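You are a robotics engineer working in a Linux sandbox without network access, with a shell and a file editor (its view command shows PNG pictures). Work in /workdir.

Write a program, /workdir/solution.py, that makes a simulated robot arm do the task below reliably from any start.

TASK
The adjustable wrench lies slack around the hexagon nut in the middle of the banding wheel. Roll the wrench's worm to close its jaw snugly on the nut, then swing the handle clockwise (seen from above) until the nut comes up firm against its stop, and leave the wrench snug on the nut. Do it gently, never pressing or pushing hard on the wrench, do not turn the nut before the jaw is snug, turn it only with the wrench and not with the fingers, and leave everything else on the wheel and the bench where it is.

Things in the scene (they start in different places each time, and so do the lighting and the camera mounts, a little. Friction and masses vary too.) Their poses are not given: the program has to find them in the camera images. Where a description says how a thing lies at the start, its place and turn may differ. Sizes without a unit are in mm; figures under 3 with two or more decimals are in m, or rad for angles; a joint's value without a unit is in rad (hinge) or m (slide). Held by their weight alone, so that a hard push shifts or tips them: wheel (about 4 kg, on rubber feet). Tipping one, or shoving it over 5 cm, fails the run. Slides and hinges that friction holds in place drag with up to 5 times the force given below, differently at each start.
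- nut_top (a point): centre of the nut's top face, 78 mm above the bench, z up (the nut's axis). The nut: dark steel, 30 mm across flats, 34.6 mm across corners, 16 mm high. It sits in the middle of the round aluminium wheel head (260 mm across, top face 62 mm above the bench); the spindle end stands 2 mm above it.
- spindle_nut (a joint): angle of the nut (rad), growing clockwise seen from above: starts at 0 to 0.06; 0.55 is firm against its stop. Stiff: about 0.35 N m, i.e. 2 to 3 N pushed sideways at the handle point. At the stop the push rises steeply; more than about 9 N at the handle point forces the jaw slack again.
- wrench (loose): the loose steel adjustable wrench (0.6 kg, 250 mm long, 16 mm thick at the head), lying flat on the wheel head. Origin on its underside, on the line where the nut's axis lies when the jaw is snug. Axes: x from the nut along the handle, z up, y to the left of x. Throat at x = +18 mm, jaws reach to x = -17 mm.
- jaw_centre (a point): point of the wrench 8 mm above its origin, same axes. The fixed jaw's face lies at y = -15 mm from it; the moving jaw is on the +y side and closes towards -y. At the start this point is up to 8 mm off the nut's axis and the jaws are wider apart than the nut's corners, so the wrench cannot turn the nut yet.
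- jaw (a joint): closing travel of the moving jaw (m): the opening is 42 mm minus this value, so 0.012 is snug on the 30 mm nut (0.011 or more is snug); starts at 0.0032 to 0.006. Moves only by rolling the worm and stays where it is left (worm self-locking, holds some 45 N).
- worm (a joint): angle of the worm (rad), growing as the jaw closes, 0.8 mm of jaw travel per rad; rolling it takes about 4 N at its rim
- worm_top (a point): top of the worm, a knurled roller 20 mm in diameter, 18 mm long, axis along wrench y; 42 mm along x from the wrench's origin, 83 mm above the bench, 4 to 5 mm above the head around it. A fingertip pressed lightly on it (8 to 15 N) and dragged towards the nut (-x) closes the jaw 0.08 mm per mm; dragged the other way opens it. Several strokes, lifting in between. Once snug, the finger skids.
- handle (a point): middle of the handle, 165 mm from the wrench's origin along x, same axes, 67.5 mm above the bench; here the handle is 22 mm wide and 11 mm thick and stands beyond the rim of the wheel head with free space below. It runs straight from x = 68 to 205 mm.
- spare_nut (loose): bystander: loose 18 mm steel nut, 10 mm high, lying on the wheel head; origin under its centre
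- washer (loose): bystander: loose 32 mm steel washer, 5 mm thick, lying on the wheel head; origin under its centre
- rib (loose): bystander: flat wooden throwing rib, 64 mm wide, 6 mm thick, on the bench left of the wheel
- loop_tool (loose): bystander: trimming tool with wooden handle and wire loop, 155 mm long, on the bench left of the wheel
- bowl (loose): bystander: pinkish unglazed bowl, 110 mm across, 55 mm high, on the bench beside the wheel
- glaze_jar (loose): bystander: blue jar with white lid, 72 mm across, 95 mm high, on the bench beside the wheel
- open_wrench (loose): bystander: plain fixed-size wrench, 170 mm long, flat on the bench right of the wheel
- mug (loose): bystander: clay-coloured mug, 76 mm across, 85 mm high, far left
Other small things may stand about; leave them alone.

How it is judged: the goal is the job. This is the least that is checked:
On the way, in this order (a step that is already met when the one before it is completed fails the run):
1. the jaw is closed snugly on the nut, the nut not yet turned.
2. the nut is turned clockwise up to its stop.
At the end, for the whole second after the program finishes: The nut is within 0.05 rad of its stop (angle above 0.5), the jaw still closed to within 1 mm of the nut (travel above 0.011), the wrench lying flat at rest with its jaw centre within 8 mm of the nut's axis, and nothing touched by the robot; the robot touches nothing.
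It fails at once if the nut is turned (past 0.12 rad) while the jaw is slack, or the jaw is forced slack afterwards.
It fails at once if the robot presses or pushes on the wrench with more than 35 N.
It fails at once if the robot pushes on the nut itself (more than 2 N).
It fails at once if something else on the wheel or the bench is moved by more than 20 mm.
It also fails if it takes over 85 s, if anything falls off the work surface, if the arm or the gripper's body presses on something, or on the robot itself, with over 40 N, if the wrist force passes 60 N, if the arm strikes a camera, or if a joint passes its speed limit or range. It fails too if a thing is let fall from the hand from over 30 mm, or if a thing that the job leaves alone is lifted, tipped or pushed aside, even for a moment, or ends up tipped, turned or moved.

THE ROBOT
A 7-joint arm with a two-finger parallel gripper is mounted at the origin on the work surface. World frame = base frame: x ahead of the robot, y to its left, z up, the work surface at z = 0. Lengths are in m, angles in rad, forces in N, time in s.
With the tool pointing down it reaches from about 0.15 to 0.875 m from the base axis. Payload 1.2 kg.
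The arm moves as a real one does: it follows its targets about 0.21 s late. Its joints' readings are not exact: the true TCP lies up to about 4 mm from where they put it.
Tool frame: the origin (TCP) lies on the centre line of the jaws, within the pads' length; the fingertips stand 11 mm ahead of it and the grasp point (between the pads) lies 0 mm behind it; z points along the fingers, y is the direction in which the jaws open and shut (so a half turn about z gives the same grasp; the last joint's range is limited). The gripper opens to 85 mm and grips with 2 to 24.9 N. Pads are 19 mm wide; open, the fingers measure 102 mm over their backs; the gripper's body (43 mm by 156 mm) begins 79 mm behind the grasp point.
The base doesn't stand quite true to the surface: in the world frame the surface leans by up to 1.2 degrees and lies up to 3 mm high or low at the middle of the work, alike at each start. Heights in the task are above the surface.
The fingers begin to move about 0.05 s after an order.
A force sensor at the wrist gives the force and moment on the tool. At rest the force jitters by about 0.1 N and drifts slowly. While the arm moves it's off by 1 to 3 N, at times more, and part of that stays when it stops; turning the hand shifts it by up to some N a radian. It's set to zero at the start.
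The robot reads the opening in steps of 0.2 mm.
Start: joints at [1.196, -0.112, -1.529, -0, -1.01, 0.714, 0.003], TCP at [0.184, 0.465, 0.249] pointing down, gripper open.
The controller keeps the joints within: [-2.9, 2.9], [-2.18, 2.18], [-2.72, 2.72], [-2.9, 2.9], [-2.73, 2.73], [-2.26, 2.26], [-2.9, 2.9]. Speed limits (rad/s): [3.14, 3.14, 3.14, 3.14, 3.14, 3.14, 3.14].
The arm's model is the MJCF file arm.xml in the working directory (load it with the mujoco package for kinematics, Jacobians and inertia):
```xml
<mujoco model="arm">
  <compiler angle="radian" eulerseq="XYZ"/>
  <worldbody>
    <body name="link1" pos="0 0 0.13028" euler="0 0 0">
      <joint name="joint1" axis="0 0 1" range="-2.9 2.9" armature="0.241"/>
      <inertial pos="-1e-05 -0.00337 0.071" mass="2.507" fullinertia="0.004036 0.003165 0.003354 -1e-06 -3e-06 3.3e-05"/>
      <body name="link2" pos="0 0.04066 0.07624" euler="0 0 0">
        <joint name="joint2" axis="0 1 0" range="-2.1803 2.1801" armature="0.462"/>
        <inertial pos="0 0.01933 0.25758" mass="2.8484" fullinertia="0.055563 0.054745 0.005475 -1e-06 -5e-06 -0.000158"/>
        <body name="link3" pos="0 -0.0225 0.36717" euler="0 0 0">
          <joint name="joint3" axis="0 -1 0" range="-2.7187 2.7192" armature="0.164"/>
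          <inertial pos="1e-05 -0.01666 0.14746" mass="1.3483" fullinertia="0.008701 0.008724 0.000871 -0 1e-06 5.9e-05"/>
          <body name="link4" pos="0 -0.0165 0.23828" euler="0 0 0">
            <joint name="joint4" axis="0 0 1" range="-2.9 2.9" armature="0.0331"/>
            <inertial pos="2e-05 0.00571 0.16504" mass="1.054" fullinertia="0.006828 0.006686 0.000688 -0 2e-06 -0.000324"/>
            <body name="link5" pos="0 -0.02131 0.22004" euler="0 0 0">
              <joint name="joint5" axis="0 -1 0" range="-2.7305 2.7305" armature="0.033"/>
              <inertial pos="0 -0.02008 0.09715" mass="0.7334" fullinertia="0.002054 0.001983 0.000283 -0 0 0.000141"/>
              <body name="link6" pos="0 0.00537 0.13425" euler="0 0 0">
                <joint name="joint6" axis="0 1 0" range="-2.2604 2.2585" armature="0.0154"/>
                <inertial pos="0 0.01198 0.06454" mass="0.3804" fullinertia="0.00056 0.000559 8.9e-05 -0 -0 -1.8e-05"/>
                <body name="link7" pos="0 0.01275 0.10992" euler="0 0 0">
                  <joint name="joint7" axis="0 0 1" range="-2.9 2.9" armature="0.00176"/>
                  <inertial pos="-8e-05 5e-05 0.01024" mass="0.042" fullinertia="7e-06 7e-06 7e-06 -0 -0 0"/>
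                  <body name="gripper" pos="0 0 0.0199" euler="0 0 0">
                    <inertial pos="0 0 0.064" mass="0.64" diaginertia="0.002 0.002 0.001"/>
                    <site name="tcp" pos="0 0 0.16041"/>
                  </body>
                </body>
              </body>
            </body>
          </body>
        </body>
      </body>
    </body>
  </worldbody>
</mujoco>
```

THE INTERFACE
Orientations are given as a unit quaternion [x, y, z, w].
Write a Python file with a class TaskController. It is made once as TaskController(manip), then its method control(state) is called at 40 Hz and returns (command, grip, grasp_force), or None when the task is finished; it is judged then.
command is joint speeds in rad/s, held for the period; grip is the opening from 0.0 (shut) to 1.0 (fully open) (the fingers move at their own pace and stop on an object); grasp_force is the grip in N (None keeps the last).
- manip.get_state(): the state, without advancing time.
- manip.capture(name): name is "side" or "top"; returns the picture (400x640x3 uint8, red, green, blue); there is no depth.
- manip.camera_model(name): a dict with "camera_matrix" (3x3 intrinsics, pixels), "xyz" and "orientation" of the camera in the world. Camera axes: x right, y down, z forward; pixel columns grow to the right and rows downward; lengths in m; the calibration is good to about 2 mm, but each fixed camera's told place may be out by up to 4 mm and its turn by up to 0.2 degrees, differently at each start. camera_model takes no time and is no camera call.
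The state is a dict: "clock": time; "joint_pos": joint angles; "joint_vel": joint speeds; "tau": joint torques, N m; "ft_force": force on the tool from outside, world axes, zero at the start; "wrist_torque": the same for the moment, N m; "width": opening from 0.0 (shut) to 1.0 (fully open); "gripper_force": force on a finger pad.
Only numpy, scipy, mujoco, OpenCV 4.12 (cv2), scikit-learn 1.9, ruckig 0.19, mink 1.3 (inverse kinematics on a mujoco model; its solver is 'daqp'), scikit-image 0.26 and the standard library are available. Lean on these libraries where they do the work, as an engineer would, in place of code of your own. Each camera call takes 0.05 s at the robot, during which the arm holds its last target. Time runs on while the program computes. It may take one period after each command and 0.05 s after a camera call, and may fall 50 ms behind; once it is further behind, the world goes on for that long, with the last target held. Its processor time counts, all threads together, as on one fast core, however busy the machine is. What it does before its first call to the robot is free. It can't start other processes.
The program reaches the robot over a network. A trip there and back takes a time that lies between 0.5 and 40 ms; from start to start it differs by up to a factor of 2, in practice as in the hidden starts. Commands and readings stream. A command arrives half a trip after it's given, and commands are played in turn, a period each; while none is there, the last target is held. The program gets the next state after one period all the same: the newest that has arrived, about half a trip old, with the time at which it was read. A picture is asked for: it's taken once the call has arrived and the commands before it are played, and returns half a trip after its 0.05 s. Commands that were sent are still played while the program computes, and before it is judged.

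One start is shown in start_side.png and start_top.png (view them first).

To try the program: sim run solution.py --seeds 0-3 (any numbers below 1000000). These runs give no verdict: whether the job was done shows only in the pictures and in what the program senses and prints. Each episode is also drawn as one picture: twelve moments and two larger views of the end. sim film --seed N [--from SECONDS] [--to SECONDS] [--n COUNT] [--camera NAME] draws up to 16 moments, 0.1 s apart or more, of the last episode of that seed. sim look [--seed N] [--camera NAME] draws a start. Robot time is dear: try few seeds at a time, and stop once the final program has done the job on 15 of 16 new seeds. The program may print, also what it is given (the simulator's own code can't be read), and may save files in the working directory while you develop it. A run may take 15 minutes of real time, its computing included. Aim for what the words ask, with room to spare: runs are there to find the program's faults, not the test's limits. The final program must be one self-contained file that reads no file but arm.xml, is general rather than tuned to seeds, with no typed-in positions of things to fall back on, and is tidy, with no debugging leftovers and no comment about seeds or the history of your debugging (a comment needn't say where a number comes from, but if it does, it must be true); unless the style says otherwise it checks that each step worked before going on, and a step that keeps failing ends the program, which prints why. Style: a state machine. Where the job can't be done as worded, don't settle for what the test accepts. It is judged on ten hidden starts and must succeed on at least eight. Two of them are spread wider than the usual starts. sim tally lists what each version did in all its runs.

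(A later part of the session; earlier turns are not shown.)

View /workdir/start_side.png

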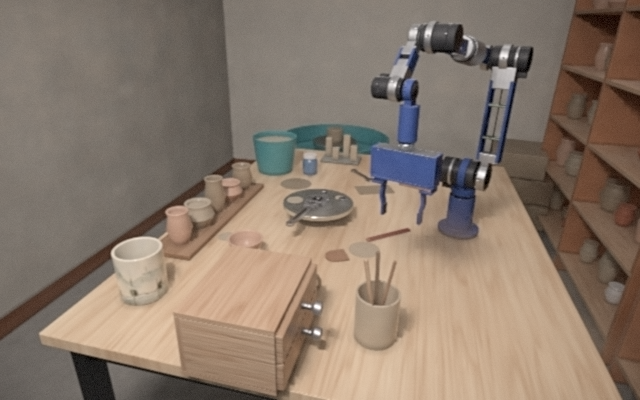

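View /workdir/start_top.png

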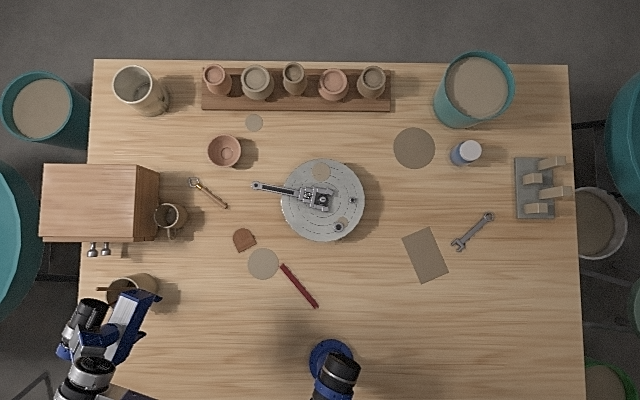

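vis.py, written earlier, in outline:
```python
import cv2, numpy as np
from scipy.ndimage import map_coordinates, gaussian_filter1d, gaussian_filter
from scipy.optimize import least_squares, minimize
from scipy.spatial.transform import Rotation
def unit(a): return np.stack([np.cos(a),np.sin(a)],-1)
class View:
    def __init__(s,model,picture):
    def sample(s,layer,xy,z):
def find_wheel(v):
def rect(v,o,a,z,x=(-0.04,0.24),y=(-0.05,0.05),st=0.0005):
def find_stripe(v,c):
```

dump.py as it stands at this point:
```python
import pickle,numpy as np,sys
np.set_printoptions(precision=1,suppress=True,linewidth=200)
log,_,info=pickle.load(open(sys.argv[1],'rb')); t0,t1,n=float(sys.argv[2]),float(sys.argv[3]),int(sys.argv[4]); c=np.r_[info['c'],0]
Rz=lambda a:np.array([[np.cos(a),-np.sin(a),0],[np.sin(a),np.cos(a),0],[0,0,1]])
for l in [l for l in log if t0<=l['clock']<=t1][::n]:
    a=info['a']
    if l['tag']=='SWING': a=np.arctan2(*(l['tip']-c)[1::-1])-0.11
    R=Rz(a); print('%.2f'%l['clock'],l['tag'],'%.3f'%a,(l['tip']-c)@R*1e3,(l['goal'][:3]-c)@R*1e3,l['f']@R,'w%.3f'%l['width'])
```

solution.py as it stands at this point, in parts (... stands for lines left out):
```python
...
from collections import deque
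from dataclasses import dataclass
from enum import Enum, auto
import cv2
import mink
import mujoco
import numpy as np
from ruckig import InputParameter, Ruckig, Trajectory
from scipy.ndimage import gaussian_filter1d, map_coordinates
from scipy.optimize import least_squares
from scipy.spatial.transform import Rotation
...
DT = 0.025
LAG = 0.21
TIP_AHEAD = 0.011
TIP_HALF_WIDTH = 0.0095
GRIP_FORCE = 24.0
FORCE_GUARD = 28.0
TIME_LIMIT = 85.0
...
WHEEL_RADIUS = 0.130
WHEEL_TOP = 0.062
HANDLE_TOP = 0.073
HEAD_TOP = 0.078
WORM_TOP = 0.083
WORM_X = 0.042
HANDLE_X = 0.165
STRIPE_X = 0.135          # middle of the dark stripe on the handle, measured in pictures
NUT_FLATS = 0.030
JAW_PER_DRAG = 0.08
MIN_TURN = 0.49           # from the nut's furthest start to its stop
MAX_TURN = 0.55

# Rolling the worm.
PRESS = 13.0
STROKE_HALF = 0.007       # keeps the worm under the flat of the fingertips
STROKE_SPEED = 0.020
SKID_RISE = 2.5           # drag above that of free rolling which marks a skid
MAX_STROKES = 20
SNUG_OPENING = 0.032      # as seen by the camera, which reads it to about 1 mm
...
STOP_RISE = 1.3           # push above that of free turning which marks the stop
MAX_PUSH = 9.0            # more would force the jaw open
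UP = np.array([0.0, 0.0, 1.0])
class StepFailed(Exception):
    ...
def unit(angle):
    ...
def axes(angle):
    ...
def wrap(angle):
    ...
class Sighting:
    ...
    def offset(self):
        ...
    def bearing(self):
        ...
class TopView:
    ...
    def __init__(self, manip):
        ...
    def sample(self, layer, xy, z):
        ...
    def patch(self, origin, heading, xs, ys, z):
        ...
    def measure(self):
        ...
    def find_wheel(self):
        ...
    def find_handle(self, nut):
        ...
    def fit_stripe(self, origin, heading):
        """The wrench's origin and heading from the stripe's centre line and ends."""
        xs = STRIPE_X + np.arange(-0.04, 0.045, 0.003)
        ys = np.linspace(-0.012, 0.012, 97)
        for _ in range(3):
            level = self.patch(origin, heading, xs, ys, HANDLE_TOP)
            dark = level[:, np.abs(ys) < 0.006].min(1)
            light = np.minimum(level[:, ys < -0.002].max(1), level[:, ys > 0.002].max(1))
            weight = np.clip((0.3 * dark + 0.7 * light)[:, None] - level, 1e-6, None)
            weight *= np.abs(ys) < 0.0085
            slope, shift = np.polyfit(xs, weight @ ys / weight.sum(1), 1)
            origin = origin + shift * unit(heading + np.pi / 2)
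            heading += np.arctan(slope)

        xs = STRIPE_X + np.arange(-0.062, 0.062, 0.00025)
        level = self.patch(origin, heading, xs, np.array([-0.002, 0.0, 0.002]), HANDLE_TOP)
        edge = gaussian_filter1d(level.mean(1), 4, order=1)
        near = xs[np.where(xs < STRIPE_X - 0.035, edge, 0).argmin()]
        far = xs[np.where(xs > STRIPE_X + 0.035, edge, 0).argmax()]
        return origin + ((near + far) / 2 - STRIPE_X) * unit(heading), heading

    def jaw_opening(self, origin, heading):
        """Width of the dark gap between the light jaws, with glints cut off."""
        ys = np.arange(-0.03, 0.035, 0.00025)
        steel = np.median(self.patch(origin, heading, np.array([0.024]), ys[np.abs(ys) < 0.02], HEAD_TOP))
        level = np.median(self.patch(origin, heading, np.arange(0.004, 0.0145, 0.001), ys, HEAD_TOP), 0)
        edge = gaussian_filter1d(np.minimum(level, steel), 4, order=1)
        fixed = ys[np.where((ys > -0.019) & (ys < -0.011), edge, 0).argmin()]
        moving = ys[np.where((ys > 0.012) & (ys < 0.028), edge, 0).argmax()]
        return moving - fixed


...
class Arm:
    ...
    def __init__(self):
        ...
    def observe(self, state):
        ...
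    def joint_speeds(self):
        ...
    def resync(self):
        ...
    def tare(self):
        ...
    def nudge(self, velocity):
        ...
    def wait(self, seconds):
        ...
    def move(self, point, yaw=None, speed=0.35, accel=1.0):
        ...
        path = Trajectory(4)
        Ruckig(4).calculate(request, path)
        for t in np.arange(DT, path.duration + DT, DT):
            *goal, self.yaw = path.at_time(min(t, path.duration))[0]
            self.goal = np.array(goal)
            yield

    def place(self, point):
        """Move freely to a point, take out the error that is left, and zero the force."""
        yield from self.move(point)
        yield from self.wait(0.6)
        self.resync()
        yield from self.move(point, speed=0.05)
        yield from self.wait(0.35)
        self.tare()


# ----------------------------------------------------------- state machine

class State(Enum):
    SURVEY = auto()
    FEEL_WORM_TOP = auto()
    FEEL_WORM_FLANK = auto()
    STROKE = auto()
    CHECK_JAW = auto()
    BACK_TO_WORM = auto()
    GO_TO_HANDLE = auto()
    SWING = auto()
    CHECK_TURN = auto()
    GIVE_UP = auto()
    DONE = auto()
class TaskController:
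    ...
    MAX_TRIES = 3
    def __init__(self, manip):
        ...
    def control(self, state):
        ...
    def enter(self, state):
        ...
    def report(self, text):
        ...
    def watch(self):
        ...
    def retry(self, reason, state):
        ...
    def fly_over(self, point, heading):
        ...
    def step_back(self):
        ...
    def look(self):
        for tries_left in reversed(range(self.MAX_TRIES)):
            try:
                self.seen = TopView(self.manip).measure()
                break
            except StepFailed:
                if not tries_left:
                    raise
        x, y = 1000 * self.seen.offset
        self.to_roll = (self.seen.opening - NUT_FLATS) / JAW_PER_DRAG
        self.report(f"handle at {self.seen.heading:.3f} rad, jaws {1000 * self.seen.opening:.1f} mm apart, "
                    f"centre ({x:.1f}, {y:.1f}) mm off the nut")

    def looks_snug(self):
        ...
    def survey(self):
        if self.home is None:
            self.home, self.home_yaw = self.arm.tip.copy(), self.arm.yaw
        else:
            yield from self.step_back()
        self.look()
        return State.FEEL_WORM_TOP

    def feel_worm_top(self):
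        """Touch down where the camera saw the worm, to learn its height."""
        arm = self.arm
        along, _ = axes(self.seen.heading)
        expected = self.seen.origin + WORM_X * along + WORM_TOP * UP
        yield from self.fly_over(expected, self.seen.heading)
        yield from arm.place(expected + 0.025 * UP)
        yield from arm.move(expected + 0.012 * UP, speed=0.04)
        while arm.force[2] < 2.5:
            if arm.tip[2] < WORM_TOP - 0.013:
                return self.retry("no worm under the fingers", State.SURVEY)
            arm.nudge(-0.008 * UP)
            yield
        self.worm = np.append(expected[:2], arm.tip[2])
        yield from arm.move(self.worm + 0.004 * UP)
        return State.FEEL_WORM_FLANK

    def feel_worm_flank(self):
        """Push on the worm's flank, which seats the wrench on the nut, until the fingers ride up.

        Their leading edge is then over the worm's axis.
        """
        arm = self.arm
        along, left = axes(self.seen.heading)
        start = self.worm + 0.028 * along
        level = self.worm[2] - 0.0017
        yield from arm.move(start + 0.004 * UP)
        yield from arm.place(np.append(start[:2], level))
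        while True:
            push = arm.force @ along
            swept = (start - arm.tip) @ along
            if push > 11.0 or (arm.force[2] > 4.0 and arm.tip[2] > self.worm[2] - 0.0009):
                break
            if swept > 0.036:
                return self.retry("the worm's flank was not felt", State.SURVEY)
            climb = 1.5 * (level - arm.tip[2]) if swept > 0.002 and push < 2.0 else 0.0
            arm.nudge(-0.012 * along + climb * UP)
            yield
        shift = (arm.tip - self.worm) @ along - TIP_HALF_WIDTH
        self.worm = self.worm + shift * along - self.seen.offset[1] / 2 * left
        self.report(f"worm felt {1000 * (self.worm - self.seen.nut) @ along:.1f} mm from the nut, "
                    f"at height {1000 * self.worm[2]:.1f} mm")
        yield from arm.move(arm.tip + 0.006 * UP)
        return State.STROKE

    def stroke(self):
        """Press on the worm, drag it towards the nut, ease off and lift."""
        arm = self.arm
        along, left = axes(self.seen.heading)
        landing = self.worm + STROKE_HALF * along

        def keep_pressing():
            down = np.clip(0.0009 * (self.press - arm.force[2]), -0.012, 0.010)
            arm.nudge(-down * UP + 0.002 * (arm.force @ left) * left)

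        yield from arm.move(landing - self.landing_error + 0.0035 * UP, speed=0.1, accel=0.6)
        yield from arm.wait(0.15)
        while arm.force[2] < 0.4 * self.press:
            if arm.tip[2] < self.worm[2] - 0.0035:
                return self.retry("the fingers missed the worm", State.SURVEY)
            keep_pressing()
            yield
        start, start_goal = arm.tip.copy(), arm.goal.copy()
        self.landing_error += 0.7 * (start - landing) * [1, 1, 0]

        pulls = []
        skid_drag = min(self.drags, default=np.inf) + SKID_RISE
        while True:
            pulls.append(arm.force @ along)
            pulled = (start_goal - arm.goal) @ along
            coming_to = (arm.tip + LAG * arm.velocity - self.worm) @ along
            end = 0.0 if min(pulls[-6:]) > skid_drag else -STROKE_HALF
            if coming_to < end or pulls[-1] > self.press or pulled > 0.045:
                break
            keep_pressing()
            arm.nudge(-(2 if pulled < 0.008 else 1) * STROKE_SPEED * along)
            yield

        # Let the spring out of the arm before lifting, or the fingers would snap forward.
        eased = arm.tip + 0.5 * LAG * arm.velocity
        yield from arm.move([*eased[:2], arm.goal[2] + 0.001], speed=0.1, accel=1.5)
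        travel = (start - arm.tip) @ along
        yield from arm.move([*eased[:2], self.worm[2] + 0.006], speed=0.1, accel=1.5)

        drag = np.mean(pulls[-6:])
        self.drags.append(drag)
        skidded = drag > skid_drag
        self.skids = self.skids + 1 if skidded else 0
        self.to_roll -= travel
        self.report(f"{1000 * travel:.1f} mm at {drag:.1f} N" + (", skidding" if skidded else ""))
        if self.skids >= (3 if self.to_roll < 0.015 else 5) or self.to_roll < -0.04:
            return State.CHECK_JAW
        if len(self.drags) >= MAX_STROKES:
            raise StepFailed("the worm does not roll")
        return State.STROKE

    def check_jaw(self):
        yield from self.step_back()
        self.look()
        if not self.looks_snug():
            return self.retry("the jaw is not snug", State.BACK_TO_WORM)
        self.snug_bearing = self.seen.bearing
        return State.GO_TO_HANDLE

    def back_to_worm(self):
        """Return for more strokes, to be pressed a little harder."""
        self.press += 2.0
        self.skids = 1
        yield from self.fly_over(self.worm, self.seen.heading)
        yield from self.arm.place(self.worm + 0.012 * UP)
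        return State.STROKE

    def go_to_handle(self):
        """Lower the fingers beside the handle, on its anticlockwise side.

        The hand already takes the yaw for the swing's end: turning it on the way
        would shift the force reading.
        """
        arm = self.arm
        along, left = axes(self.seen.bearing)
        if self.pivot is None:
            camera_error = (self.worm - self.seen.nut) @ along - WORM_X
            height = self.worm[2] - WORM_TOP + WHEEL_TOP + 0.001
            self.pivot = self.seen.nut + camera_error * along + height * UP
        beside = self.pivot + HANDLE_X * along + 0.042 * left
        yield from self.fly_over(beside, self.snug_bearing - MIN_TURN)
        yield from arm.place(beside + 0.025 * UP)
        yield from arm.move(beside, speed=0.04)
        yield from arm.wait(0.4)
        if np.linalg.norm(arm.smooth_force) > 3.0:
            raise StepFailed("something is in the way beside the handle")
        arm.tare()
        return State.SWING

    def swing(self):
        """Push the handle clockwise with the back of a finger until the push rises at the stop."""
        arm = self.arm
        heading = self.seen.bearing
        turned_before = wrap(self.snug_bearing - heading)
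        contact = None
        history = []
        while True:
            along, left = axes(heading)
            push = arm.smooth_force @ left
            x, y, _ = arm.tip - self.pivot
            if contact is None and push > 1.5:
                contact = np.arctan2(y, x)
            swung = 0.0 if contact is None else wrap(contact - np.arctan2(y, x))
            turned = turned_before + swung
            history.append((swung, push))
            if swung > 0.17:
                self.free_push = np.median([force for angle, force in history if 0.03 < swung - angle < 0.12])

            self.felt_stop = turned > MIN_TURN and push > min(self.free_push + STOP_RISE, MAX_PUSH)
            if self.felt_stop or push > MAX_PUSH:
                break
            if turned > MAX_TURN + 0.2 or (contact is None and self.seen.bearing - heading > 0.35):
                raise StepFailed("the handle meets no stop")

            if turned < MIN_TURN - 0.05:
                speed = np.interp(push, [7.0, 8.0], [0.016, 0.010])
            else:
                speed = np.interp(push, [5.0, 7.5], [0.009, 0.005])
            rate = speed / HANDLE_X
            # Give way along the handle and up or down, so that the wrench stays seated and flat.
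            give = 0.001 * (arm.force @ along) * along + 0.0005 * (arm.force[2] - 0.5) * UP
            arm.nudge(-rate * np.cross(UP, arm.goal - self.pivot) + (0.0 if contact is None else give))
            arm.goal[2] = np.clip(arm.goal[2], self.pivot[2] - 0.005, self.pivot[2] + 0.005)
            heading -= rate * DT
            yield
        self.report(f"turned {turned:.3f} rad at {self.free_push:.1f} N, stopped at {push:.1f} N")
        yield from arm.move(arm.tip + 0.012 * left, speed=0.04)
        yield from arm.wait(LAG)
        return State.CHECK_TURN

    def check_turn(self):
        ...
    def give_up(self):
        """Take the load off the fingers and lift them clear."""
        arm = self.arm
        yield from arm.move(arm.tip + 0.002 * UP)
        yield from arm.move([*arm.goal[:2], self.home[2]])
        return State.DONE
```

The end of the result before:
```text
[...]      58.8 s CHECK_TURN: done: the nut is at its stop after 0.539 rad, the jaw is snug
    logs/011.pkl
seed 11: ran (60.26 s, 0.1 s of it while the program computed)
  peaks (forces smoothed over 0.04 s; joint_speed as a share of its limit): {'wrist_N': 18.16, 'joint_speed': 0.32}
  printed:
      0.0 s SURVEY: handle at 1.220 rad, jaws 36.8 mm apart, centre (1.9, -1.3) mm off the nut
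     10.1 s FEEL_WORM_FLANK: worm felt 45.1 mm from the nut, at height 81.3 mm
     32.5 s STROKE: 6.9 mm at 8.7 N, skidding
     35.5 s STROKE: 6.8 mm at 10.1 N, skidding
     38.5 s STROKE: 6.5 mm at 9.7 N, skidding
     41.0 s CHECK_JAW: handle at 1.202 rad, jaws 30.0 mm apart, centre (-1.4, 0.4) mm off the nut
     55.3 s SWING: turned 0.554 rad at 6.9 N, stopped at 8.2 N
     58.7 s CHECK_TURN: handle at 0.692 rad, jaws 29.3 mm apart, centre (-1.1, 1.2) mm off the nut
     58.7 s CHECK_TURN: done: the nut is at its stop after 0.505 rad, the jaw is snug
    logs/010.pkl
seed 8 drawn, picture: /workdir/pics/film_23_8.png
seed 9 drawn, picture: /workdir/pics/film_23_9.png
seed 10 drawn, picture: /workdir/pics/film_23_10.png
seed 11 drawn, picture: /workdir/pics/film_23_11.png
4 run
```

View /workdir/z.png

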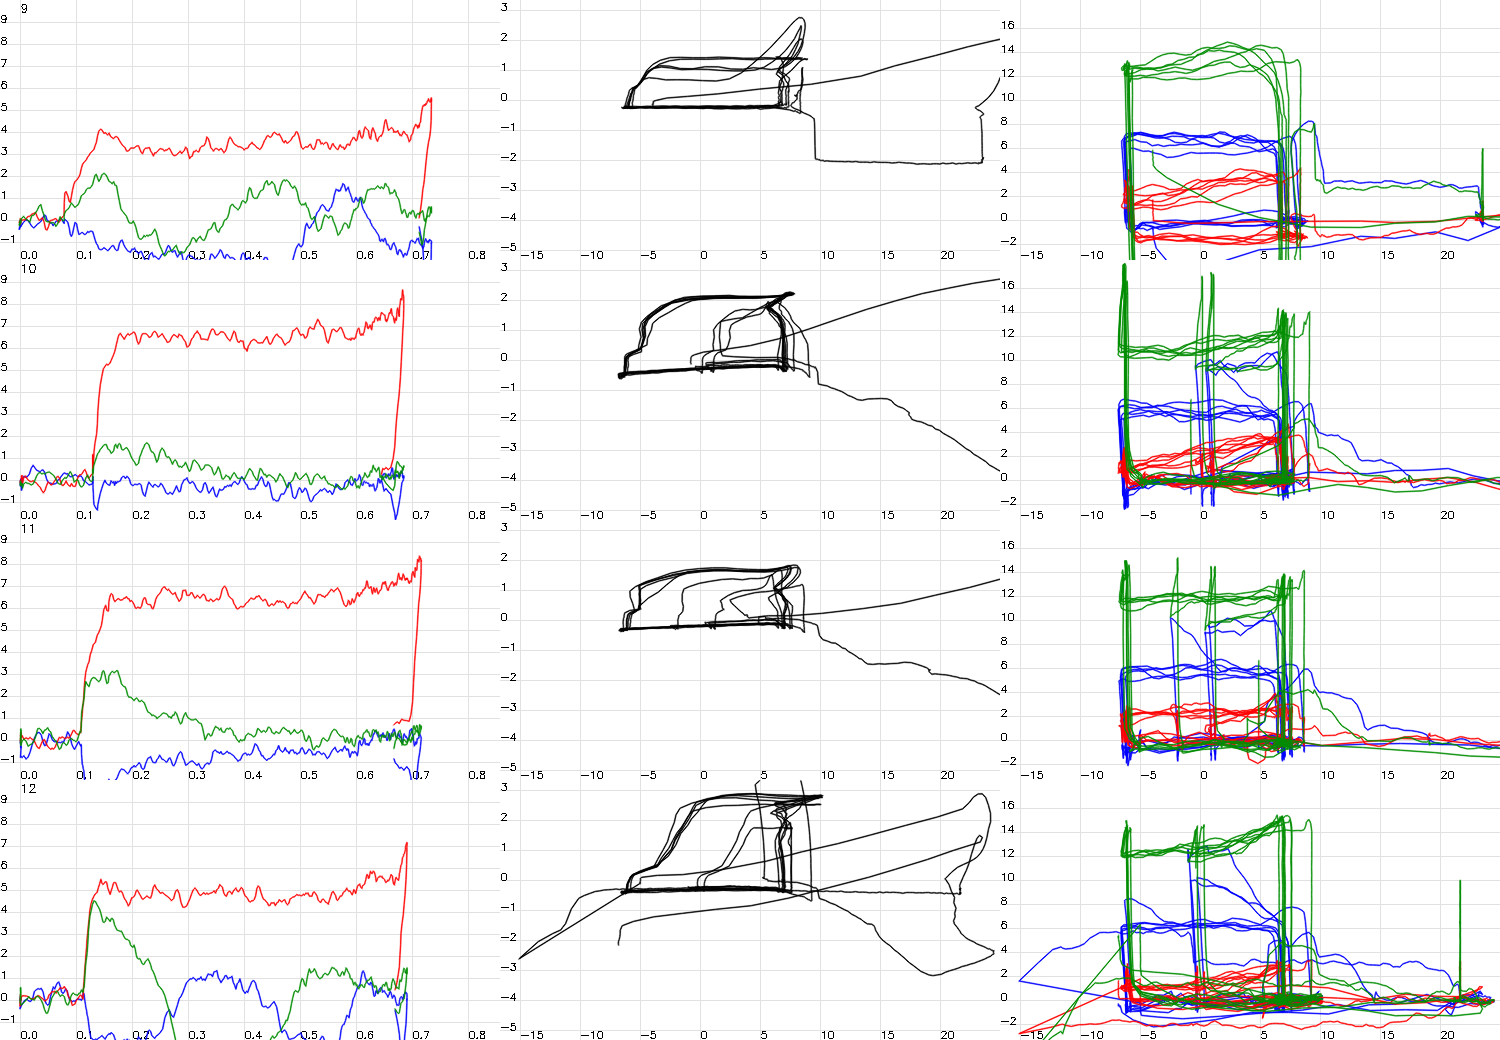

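```bash
cd /workdir; python - <<'E'
import pickle,cv2,numpy as np
from vis import *
R=[]
for n in (9,12):
    log,pics,info=pickle.load(open('logs/%03d.pkl'%n,'rb'))
    for p in pics:
        v=View(*p); cc,r,inl,_=find_wheel(v); o,aa,*_=find_stripe(v,cc); print(n,cc,r,inl,aa)
        im=np.ascontiguousarray(rect(v,o,aa,0.075,x=(-0.14,0.235),y=(-.045,.045))[...,::-1].clip(0,255).astype(np.uint8))
        for x in(0,85,185): cv2.line(im,(280+2*x,0),(280+2*x,40),(0,0,255))
        R.append(im)
R.insert(3,R[0]*0)
cv2.imwrite('z2.png',np.hstack([np.vstack(R[:4]),np.vstack(R[4:])]))
E
python plot.py logs/012.pkl 3 14
```

View /workdir/z2.png

View /workdir/z.png

```text
9 [ 0.57164838 -0.1490818 ] 0.1280368485104216 0.8083333333333333 1.4838994524489992
9 [ 0.57171963 -0.14879936] 0.12789203050416723 0.7833333333333333 1.3938134920518173
9 [ 0.57232643 -0.1473464 ] 0.12921580164108173 0.7333333333333333 0.792554548834818
12 [ 0.49553387 -0.03897511] 0.12983127659136698 0.95 1.5173948232144914
12 [ 0.49565321 -0.03889685] 0.1294566795215255 0.925 1.4948319995305464
12 [ 0.49569084 -0.03885803] 0.12945622626457076 0.925 1.5383132586463752
12 [ 0.49575976 -0.03889139] 0.12971200505781316 0.9166666666666666 0.9776245367456867
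```

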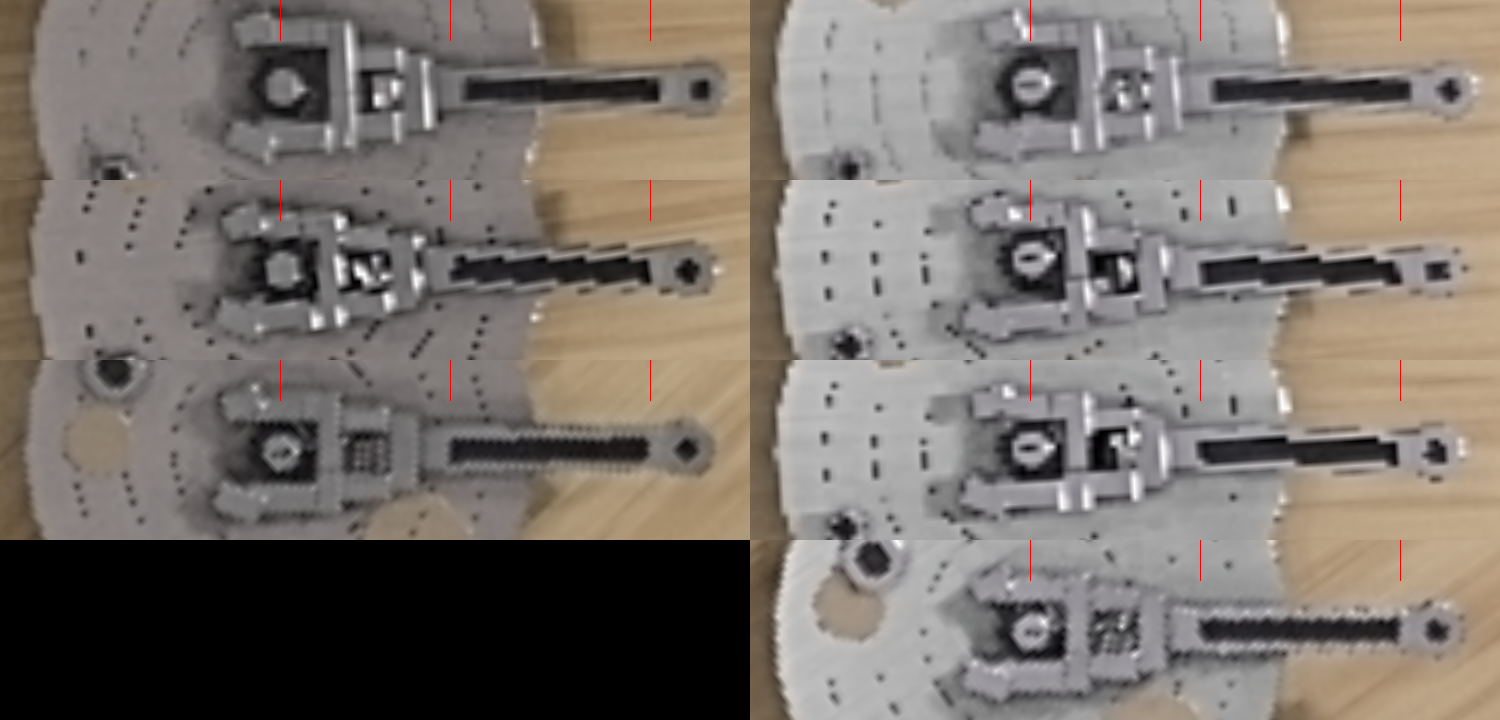

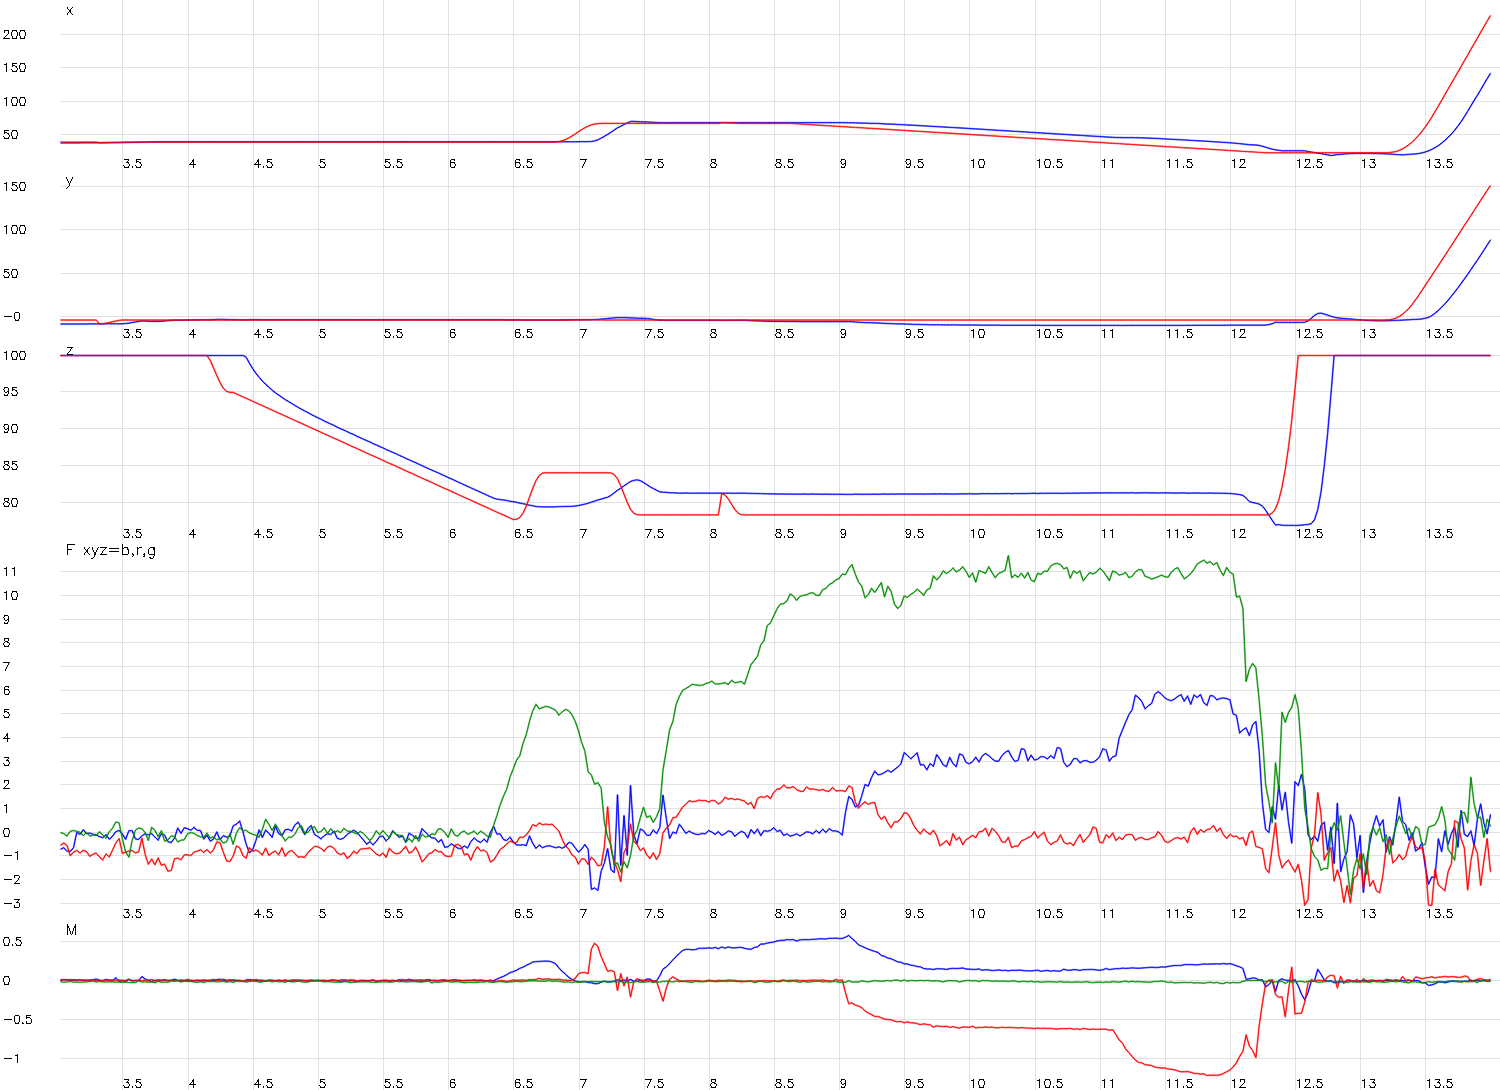

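```bash
cd /workdir; python - <<'E'
s=open('solution.py').read()
def rep(a,b):
    global s
    assert s.count(a)==1,a
    s=s.replace(a,b)
def between(a,b,new):
    global s
    i=s.index(a); j=s.index(b,i); s=s[:i]+new+s[j:]
rep("STRIPE_X = 0.135          # middle of the dark stripe on the handle, measured in pictures\n",
"STRIPE_X = 0.135          # middle of the dark stripe on the handle, measured in pictures\nSTRIPE_LENGTH = 0.099     # likewise\n")
between("        xs = STRIPE_X + np.arange(-0.062","    def jaw_opening",'''        # Both ends must fit at once, and glints are cut off so as not to pass for an end.
        xs = np.arange(-0.015, 0.015, 0.00025)
        ys = np.array([-0.002, 0.0, 0.002])
        fit = 0.0
        for side in (-1, 1):
            level = self.patch(origin, heading, STRIPE_X + side * STRIPE_LENGTH / 2 + xs, ys, HANDLE_TOP)
            level = np.minimum(level.mean(1), np.median(light))
            fit += side * gaussian_filter1d(level, 6, order=1, mode="nearest")
        return origin + xs[fit.argmax()] * unit(heading), heading

''')
open('solution.py','w').write(s)
E
cat > tv.py <<'E'
import pickle,glob,numpy as np,cv2
from solution import *
class M:
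    def __init__(s,p): s.p=p
    def camera_model(s,n): return s.p[0]
    def capture(s,n): return s.p[1]
def show(p):
    try: r=TopView(M(p)).measure(); return 'h%.2f o%.1f (%4.1f %4.1f)'%(r.heading,r.opening*1e3,*(r.offset*1e3))
    except StepFailed as e: return str(e)
for f in sorted(glob.glob('logs/*')): print(f,' | '.join(show(p) for p in pickle.load(open(f,'rb'))[1]))
cam=pickle.load(open('data/p00.pkl','rb'))['top_cam']
for f in sorted(glob.glob('pics/look_*')): print(f,show((cam,cv2.imread(f)[...,::-1])))
E
python tv.py; python dump.py logs/012.pkl 57.5 67 8
```

```text
logs/000.pkl h1.23 o36.5 ( 5.0 -2.0) | h1.20 o30.5 (-0.8  0.2) | h0.66 o29.0 (-0.3  0.2)
logs/001.pkl h2.02 o37.8 ( 2.4 -3.5) | h1.99 o29.3 (-0.8 -0.1) | h1.47 o28.3 (-0.5  0.1)
logs/002.pkl h1.14 o36.3 ( 4.2 -2.0) | h1.17 o29.8 (-0.8  0.3) | h0.62 o28.5 (-0.3 -0.3)
logs/003.pkl h1.42 o38.3 ( 1.7 -3.0) | h1.41 o31.0 (-0.2 -0.3) | h0.88 o30.0 (-0.3  1.3)
logs/004.pkl h1.23 o37.0 ( 4.2 -2.8) | h1.21 o30.5 (-1.5 -0.2) | h1.01 o30.0 (-1.0  0.5) | h0.93 o30.5 (-1.3  0.2) | h0.79 o29.8 (-1.0 -0.1)
logs/005.pkl h1.30 o35.8 ( 1.1 -3.8) | h1.34 o29.5 (-1.3 -0.9) | h0.77 o29.5 (-1.3  0.6)
logs/006.pkl h1.23 o37.0 ( 4.2 -2.8) | h1.21 o30.8 (-1.5  0.0) | h0.70 o30.0 (-1.0  0.6)
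logs/007.pkl h1.32 o36.5 ( 1.7 -2.7) | h1.26 o29.0 (-1.0  0.1) | h0.73 o27.3 (-0.7 -0.2)
logs/008.pkl h1.13 o38.5 ( 6.2 -3.3) | h1.10 o29.5 (-0.5  0.0) | h0.58 o27.5 (-0.2 -0.2)
logs/009.pkl h1.48 o37.8 ( 5.2 -3.3) | h1.39 o31.0 ( 0.2 -1.8) | h0.79 o31.8 (-0.5 -0.1)
logs/010.pkl h1.22 o36.8 ( 2.0 -1.3) | h1.20 o30.0 (-1.3  0.4) | h0.69 o29.5 (-1.3  1.2)
logs/011.pkl h1.06 o36.5 ( 3.4 -3.4) | h1.03 o30.3 (-1.0  0.2) | h0.49 o29.0 (-0.3 -0.3)
logs/012.pkl h1.52 o37.3 ( 5.7 -3.2) | h1.49 o36.5 (-0.8 -6.3) | h1.54 o30.3 (-1.3 -1.2) | h0.98 o29.8 ( 0.0  0.4)
pics/look_1.png h2.03 o37.3 (-0.4 -3.8)
pics/look_10.png h1.64 o35.0 ( 1.3 -4.6)
pics/look_11.png h1.37 o38.5 ( 0.7 -2.6)
pics/look_12.png h0.64 o38.5 ( 3.7 -1.6)
pics/look_13.png h0.95 o35.8 (-0.3 -2.5)
pics/look_14.png h1.37 o36.8 ( 0.2 -3.5)
pics/look_15.png h0.88 o36.8 ( 3.5 -1.5)
pics/look_16.png h1.50 o38.0 ( 4.5 -2.2)
pics/look_17.png h0.83 o35.8 ( 0.2 -2.2)
pics/look_18.png h1.18 o34.5 ( 0.4 -4.1)
pics/look_19.png h1.27 o35.3 (-2.9 -3.7)
pics/look_2.png h1.49 o37.3 ( 2.9 -2.8)
pics/look_20.png h1.51 o36.3 ( 0.5 -2.4)
pics/look_21.png h0.87 o34.3 ( 2.2 -1.7)
pics/look_22.png h1.27 o35.5 (-2.3 -3.3)
pics/look_23.png h1.20 o35.8 ( 1.4 -3.4)
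pics/look_24.png h1.73 o36.5 ( 3.4 -2.8)
pics/look_25.png h1.17 o36.5 (-0.1 -4.6)
pics/look_26.png h1.45 o37.5 ( 3.2 -1.8)
pics/look_27.png h0.86 o36.8 ( 4.2 -2.1)
pics/look_28.png h1.49 o36.5 (-0.8 -2.0)
pics/look_29.png h1.67 o36.5 ( 0.4 -4.0)
pics/look_3.png h1.50 o36.8 ( 1.2 -3.3)
pics/look_30.png h1.38 o38.5 ( 1.2 -2.7)
pics/look_31.png h1.50 o38.3 ( 1.9 -3.7)
pics/look_32.png h1.01 o36.5 (-0.4 -4.1)
pics/look_33.png h1.19 o35.3 ( 0.2 -2.1)
pics/look_34.png h1.49 o36.5 (-0.8 -2.0)
pics/look_4.png h1.03 o35.5 (-0.3 -2.7)
pics/look_5.png h1.22 o35.0 (-2.0 -1.3)
pics/look_6.png h1.11 o36.0 ( 0.4 -3.0)
pics/look_7.png h1.43 o36.5 ( 0.7 -2.4)
pics/look_8.png h1.94 o36.8 ( 2.2 -3.1)
pics/look_9.png h1.28 o35.5 ( 0.4 -3.7)
57.51 GO_TO_HANDLE 1.517 [169.8  44.1  61.6] [169.4  43.9  61.7] [-0.3 -0.2 -0.6] w0.005
57.71 SWING 1.662 [174.4  19.3  61.4] [174.3  16.2  61.7] [0.1 0.1 0.3] w0.005
57.91 SWING 1.662 [174.3  19.2  59. ] [174.6  12.8  61.7] [-0.4 -0.2  0. ] w0.005
58.11 SWING 1.640 [174.3  19.2  59.8] [174.6  13.4  61.7] [0.1 0.1 0.1] w0.005
58.31 SWING 1.616 [174.4  19.3  60.9] [174.5  14.3  61.7] [-0.1  0.  -0.6] w0.005
58.51 SWING 1.595 [174.4  19.3  61.2] [174.5  14.6  61.7] [0.8 0.4 0.4] w0.005
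58.71 SWING 1.576 [174.5  19.3  61.3] [174.5  14.6  61.7] [ 0.3  0.2 -0.2] w0.005
58.91 SWING 1.557 [174.5  19.3  61.3] [174.5  14.6  61.7] [0.1 0.1 0.3] w0.005
59.11 SWING 1.547 [174.4  19.3  61.2] [174.7  13.1  61.7] [0.2 1.2 0.8] w0.005
59.31 SWING 1.539 [174.5  19.3  61.1] [174.7  11.3  61.8] [-0.9  3.8  3.5] w0.005
59.51 SWING 1.520 [174.4  19.3  61. ] [174.3  11.4  62.2] [-1.2  5.4  4.1] w0.005
59.71 SWING 1.504 [174.2  19.2  61. ] [173.9  11.1  62.5] [-1.1  5.1  3.7] w0.005
59.91 SWING 1.487 [174.1  19.2  61.1] [173.5  10.7  62.8] [-1.5  5.2  3.2] w0.005
60.11 SWING 1.471 [173.9  19.2  61.1] [173.1  10.3  63. ] [-1.4  4.6  2.8] w0.005
60.31 SWING 1.455 [173.7  19.2  61.1] [172.7  10.   63.2] [-1.4  5.1  2.1] w0.005
60.51 SWING 1.438 [173.5  19.2  61.1] [172.3   9.6  63.4] [-1.4  4.8  1.8] w0.005
60.71 SWING 1.419 [173.3  19.1  61.1] [171.8   9.8  63.5] [-1.1  5.2  0.9] w0.005
60.91 SWING 1.388 [172.9  19.1  61.2] [171.4  11.9  63.4] [-0.3  4.7 -1.4] w0.005
61.11 SWING 1.362 [172.5  19.1  62. ] [171.3  13.2  63.1] [ 1.3  4.4 -1.9] w0.005
61.31 SWING 1.339 [172.2  19.   62.4] [171.4  13.8  62.8] [ 1.5  4.7 -2.8] w0.005
61.51 SWING 1.319 [172.   19.   62.5] [171.5  14.1  62.6] [ 1.5  4.8 -2.2] w0.005
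61.71 SWING 1.298 [171.7  19.   62.4] [171.6  14.3  62.3] [ 1.4  4.8 -2.6] w0.005
61.91 SWING 1.279 [171.5  18.9  62.1] [171.7  14.4  62. ] [ 1.1  5.  -2.4] w0.005
62.11 SWING 1.260 [171.4  18.9  61.7] [171.7  14.4  61.7] [ 0.7  4.7 -2.4] w0.005
62.31 SWING 1.242 [171.2  18.9  61.4] [171.8  14.3  61.4] [ 1.2  4.7 -2.1] w0.005
62.51 SWING 1.223 [171.   18.9  61.1] [171.7  14.3  61.1] [ 0.1  4.5 -2. ] w0.005
62.71 SWING 1.204 [170.9  18.9  61. ] [171.6  14.3  60.9] [ 0.1  4.4 -1.6] w0.005
62.91 SWING 1.185 [170.7  18.9  60.9] [171.2  14.4  60.8] [-1.2  4.5 -0.9] w0.005
63.11 SWING 1.166 [170.5  18.8  60.8] [170.8  14.6  60.7] [-1.1  4.9  0.4] w0.005
63.31 SWING 1.148 [170.3  18.8  60.8] [170.3  14.5  60.7] [-1.6  5.   1.2] w0.005
63.51 SWING 1.130 [170.1  18.8  60.8] [169.8  14.4  60.8] [-1.5  4.7  1.1] w0.005
63.71 SWING 1.112 [169.9  18.8  60.7] [169.3  14.7  60.9] [-1.8  4.6  1.2] w0.005
63.91 SWING 1.095 [169.8  18.7  60.7] [168.8  15.8  61. ] [-1.6  4.7  1.2] w0.005
64.11 SWING 1.084 [169.6  18.7  60.7] [168.4  16.   61. ] [-0.6  5.   1.2] w0.005
64.31 SWING 1.074 [169.5  18.7  60.7] [168.1  15.9  61.1] [-0.2  5.   1.2] w0.005
64.51 SWING 1.064 [169.3  18.7  60.8] [168.1  15.8  61.2] [0.7 4.9 0.8] w0.005
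64.71 SWING 1.055 [169.3  18.7  60.8] [168.1  15.6  61.2] [1.3 5.1 0.7] w0.005
64.91 SWING 1.045 [169.2  18.7  60.8] [168.2  15.5  61.2] [1.5 5.4 0.8] w0.005
65.11 SWING 1.035 [169.1  18.7  60.8] [168.2  15.5  61.2] [1.3 5.7 1.1] w0.005
65.31 SWING 1.026 [169.   18.7  60.8] [168.2  15.6  61.3] [0.9 5.3 0.6] w0.005
65.51 SWING 1.017 [169.   18.7  60.8] [168.2  15.5  61.3] [1.1 5.5 0.6] w0.005
65.71 SWING 1.008 [168.9  18.6  60.8] [168.2  15.4  61.3] [0.8 5.3 0.8] w0.005
65.91 SWING 0.999 [168.8  18.6  60.8] [168.1  15.4  61.3] [0.7 5.6 0.8] w0.005
66.11 SWING 0.989 [168.7  18.6  60.8] [168.   15.3  61.3] [0.3 5.5 0.6] w0.005
66.31 SWING 0.983 [168.6  18.6  60.8] [167.9  14.8  61.3] [0.7 6.  0.9] w0.005
66.51 SWING 0.977 [168.5  18.6  60.7] [167.9  14.4  61.4] [0.8 6.5 1.4] w0.005
66.71 SWING 0.972 [168.4  18.6  60.7] [168.7  20.1  61.2] [1.  7.1 1.2] w0.005
66.91 SWING 0.973 [168.5  18.6  60.8] [170.5  30.2  60.8] [-0.6  5.6  0.8] w0.005
```

```bash
cd /workdir; python - <<'E'
s=open('solution.py').read()
def rep(a,b):
    global s
    assert s.count(a)==1,a
    s=s.replace(a,b)
def between(a,b,new):
    global s
    i=s.index(a); j=s.index(b,i); s=s[:i]+new+s[j:]
between("    def place(self","\n\n# ------",'''    def place(self, point):
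        """Move freely to a point, take out the error that is left, and come to rest."""
        yield from self.move(point)
        yield from self.wait(0.6)
        self.resync()
        yield from self.move(point, speed=0.05)
        yield from self.wait(0.35)

    def lift_off(self, point):
        """Rise to a point and wait until the load is off the fingertips."""
        yield from self.move(point, speed=0.1, accel=1.5)
        for _ in range(round(3 * LAG / DT)):
            if self.force[2] < 2.5:
                break
            yield
''')
rep('''        yield from arm.place(expected + 0.025 * UP)
''','''        yield from arm.place(expected + 0.025 * UP)
        arm.tare()
''')
rep("        yield from arm.move(self.worm + 0.004 * UP)\n","        yield from arm.lift_off(self.worm + 0.007 * UP)\n        yield from arm.wait(LAG)\n")
rep('''        yield from arm.place(np.append(start[:2], level))
''','''        yield from arm.place(np.append(start[:2], level))
        if arm.smooth_force[2] > 2.5:
            return self.retry("the fingers do not get down behind the worm", State.SURVEY)
        arm.tare()
''')
rep("        yield from arm.move(arm.tip + 0.006 * UP)\n","        yield from arm.lift_off(arm.tip + 0.007 * UP)\n")
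rep("yield from arm.move([*eased[:2], self.worm[2] + 0.006], speed=0.1, accel=1.5)","yield from arm.lift_off([*eased[:2], self.worm[2] + 0.006])")
rep('''        yield from self.arm.place(self.worm + 0.012 * UP)
''','''        yield from self.arm.place(self.worm + 0.012 * UP)
        self.arm.tare()
''')
rep('''        yield from arm.place(beside + 0.025 * UP)
''','''        yield from arm.place(beside + 0.025 * UP)
        arm.tare()
''')
rep('''        else:
            yield from self.step_back()
        self.look()
''','''        else:
            yield from self.arm.lift_off(self.arm.tip + 0.004 * UP)
            yield from self.step_back()
        self.look()
        self.to_roll = (max(self.seen.opening, MIN_START_OPENING) - NUT_FLATS) / JAW_PER_DRAG
''')
rep('''        self.to_roll = (self.seen.opening - NUT_FLATS) / JAW_PER_DRAG
''','')
rep('''        self.skids = 1
''','''        self.skids = 1
        self.to_roll = (self.seen.opening - NUT_FLATS) / JAW_PER_DRAG
''')
rep("JAW_PER_DRAG = ","MIN_START_OPENING = 0.036\nJAW_PER_DRAG = ")
rep("self.snug_bearing - MIN_TURN)","self.snug_bearing - MAX_TURN - 0.15)")
rep('''        The hand already takes the yaw for the swing's end: turning it on the way
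        would shift the force reading.
''','''        The hand keeps one yaw through the swing, as turning it would shift the force
        reading. The yaw lies beyond the stop, so the same edge of the finger pushes all the way.
''')
rep("with the back of a finger","with a finger")
rep('''            give = 0.001 * (arm.force @ along) * along + 0.0005 * (arm.force[2] - 0.5) * UP
''','''            give = (0.001 * (arm.force @ along - 0.5) * along
                    + 0.0008 * (arm.force[2] - np.clip(arm.force[2], 0.8, 2.5)) * UP)
''')
rep('''        yield from arm.move(arm.tip + 0.002 * UP)
''','''        yield from arm.lift_off(arm.tip + 0.004 * UP)
''')
open('solution.py','w').write(s)
E
cat solution.py devtail.txt > dev.py; sim run dev.py --seeds 8,9,11,12 | grep -v "STROKE.*N$"; python sw.py 13 14 15 16
```

View /workdir/z.png

```text
seed 8: ran (60.25 s, 0.07 s of it while the program computed)
  peaks (forces smoothed over 0.04 s; joint_speed as a share of its limit): {'wrist_N': 17.97, 'joint_speed': 0.38}
  printed:
      0.0 s SURVEY: handle at 1.517 rad, jaws 37.3 mm apart, centre (5.7, -3.2) mm off the nut
     10.7 s FEEL_WORM_FLANK: worm felt 47.4 mm from the nut, at height 81.6 mm
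     32.9 s STROKE: 7.9 mm at 8.7 N, skidding
     36.0 s STROKE: 6.0 mm at 9.1 N, skidding
     39.0 s STROKE: 5.3 mm at 12.1 N, skidding
     41.8 s CHECK_JAW: handle at 1.546 rad, jaws 30.3 mm apart, centre (-1.3, -1.8) mm off the nut
     55.4 s SWING: turned 0.592 rad at 5.1 N, stopped at 6.4 N
     58.7 s CHECK_TURN: handle at 0.979 rad, jaws 29.8 mm apart, centre (-0.3, 0.2) mm off the nut
     58.7 s CHECK_TURN: done: the nut is at its stop after 0.552 rad, the jaw is snug
    logs/013.pkl
seed 9: ran (61.1 s, 0.08 s of it while the program computed)
  peaks (forces smoothed over 0.04 s; joint_speed as a share of its limit): {'wrist_N': 22.06, 'joint_speed': 0.36}
  printed:
      0.0 s SURVEY: handle at 1.484 rad, jaws 37.8 mm apart, centre (5.2, -3.3) mm off the nut
     11.3 s FEEL_WORM_FLANK: worm felt 43.4 mm from the nut, at height 82.0 mm
     33.2 s STROKE: 12.4 mm at 8.2 N, skidding
     36.5 s STROKE: 2.9 mm at 12.4 N, skidding
     39.5 s STROKE: 0.2 mm at 12.3 N, skidding
     42.7 s CHECK_JAW: handle at 1.454 rad, jaws 30.5 mm apart, centre (-0.7, -0.2) mm off the nut
     56.0 s SWING: turned 0.576 rad at 4.2 N, stopped at 5.6 N
     59.5 s CHECK_TURN: handle at 0.892 rad, jaws 29.3 mm apart, centre (0.7, 1.3) mm off the nut
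     59.5 s CHECK_TURN: done: the nut is at its stop after 0.552 rad, the jaw is snug
    logs/015.pkl
seed 11: ran (62.06 s, 0.07 s of it while the program computed)
  peaks (forces smoothed over 0.04 s; joint_speed as a share of its limit): {'wrist_N': 18.41, 'joint_speed': 0.32}
  printed:
      0.0 s SURVEY: handle at 1.220 rad, jaws 36.8 mm apart, centre (2.0, -1.3) mm off the nut
     10.3 s FEEL_WORM_FLANK: worm felt 45.2 mm from the nut, at height 81.3 mm
     33.6 s STROKE: 7.8 mm at 8.7 N, skidding
     36.7 s STROKE: 6.7 mm at 10.0 N, skidding
     39.8 s STROKE: 6.6 mm at 9.6 N, skidding
     42.3 s CHECK_JAW: handle at 1.201 rad, jaws 30.0 mm apart, centre (-1.3, 0.5) mm off the nut
     57.1 s SWING: turned 0.568 rad at 7.0 N, stopped at 8.3 N
     60.5 s CHECK_TURN: handle at 0.689 rad, jaws 29.5 mm apart, centre (-1.3, 0.8) mm off the nut
     60.5 s CHECK_TURN: done: the nut is at its stop after 0.510 rad, the jaw is snug
    logs/016.pkl
seed 12: ran (61.26 s, 0.08 s of it while the program computed)
  peaks (forces smoothed over 0.04 s; joint_speed as a share of its limit): {'wrist_N': 15.64, 'joint_speed': 0.34}
  printed:
      0.0 s SURVEY: handle at 1.128 rad, jaws 35.8 mm apart, centre (1.7, -3.1) mm off the nut
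     11.0 s FEEL_WORM_FLANK: worm felt 40.6 mm from the nut, at height 80.5 mm
     31.5 s STROKE: 11.9 mm at 8.6 N, skidding
     34.8 s STROKE: 7.0 mm at 10.2 N, skidding
     38.0 s STROKE: 6.1 mm at 10.0 N, skidding
     40.6 s CHECK_JAW: handle at 1.110 rad, jaws 30.3 mm apart, centre (-1.8, -0.5) mm off the nut
     55.8 s SWING: turned 0.569 rad at 6.6 N, stopped at 8.0 N
     59.7 s CHECK_TURN: handle at 0.590 rad, jaws 30.0 mm apart, centre (-1.3, 0.5) mm off the nut
     59.7 s CHECK_TURN: done: the nut is at its stop after 0.513 rad, the jaw is snug
    logs/014.pkl
seed 8 drawn, picture: /workdir/pics/film_27_8.png
seed 9 drawn, picture: /workdir/pics/film_27_9.png
seed 11 drawn, picture: /workdir/pics/film_27_11.png
seed 12 drawn, picture: /workdir/pics/film_27_12.png
4 run
```

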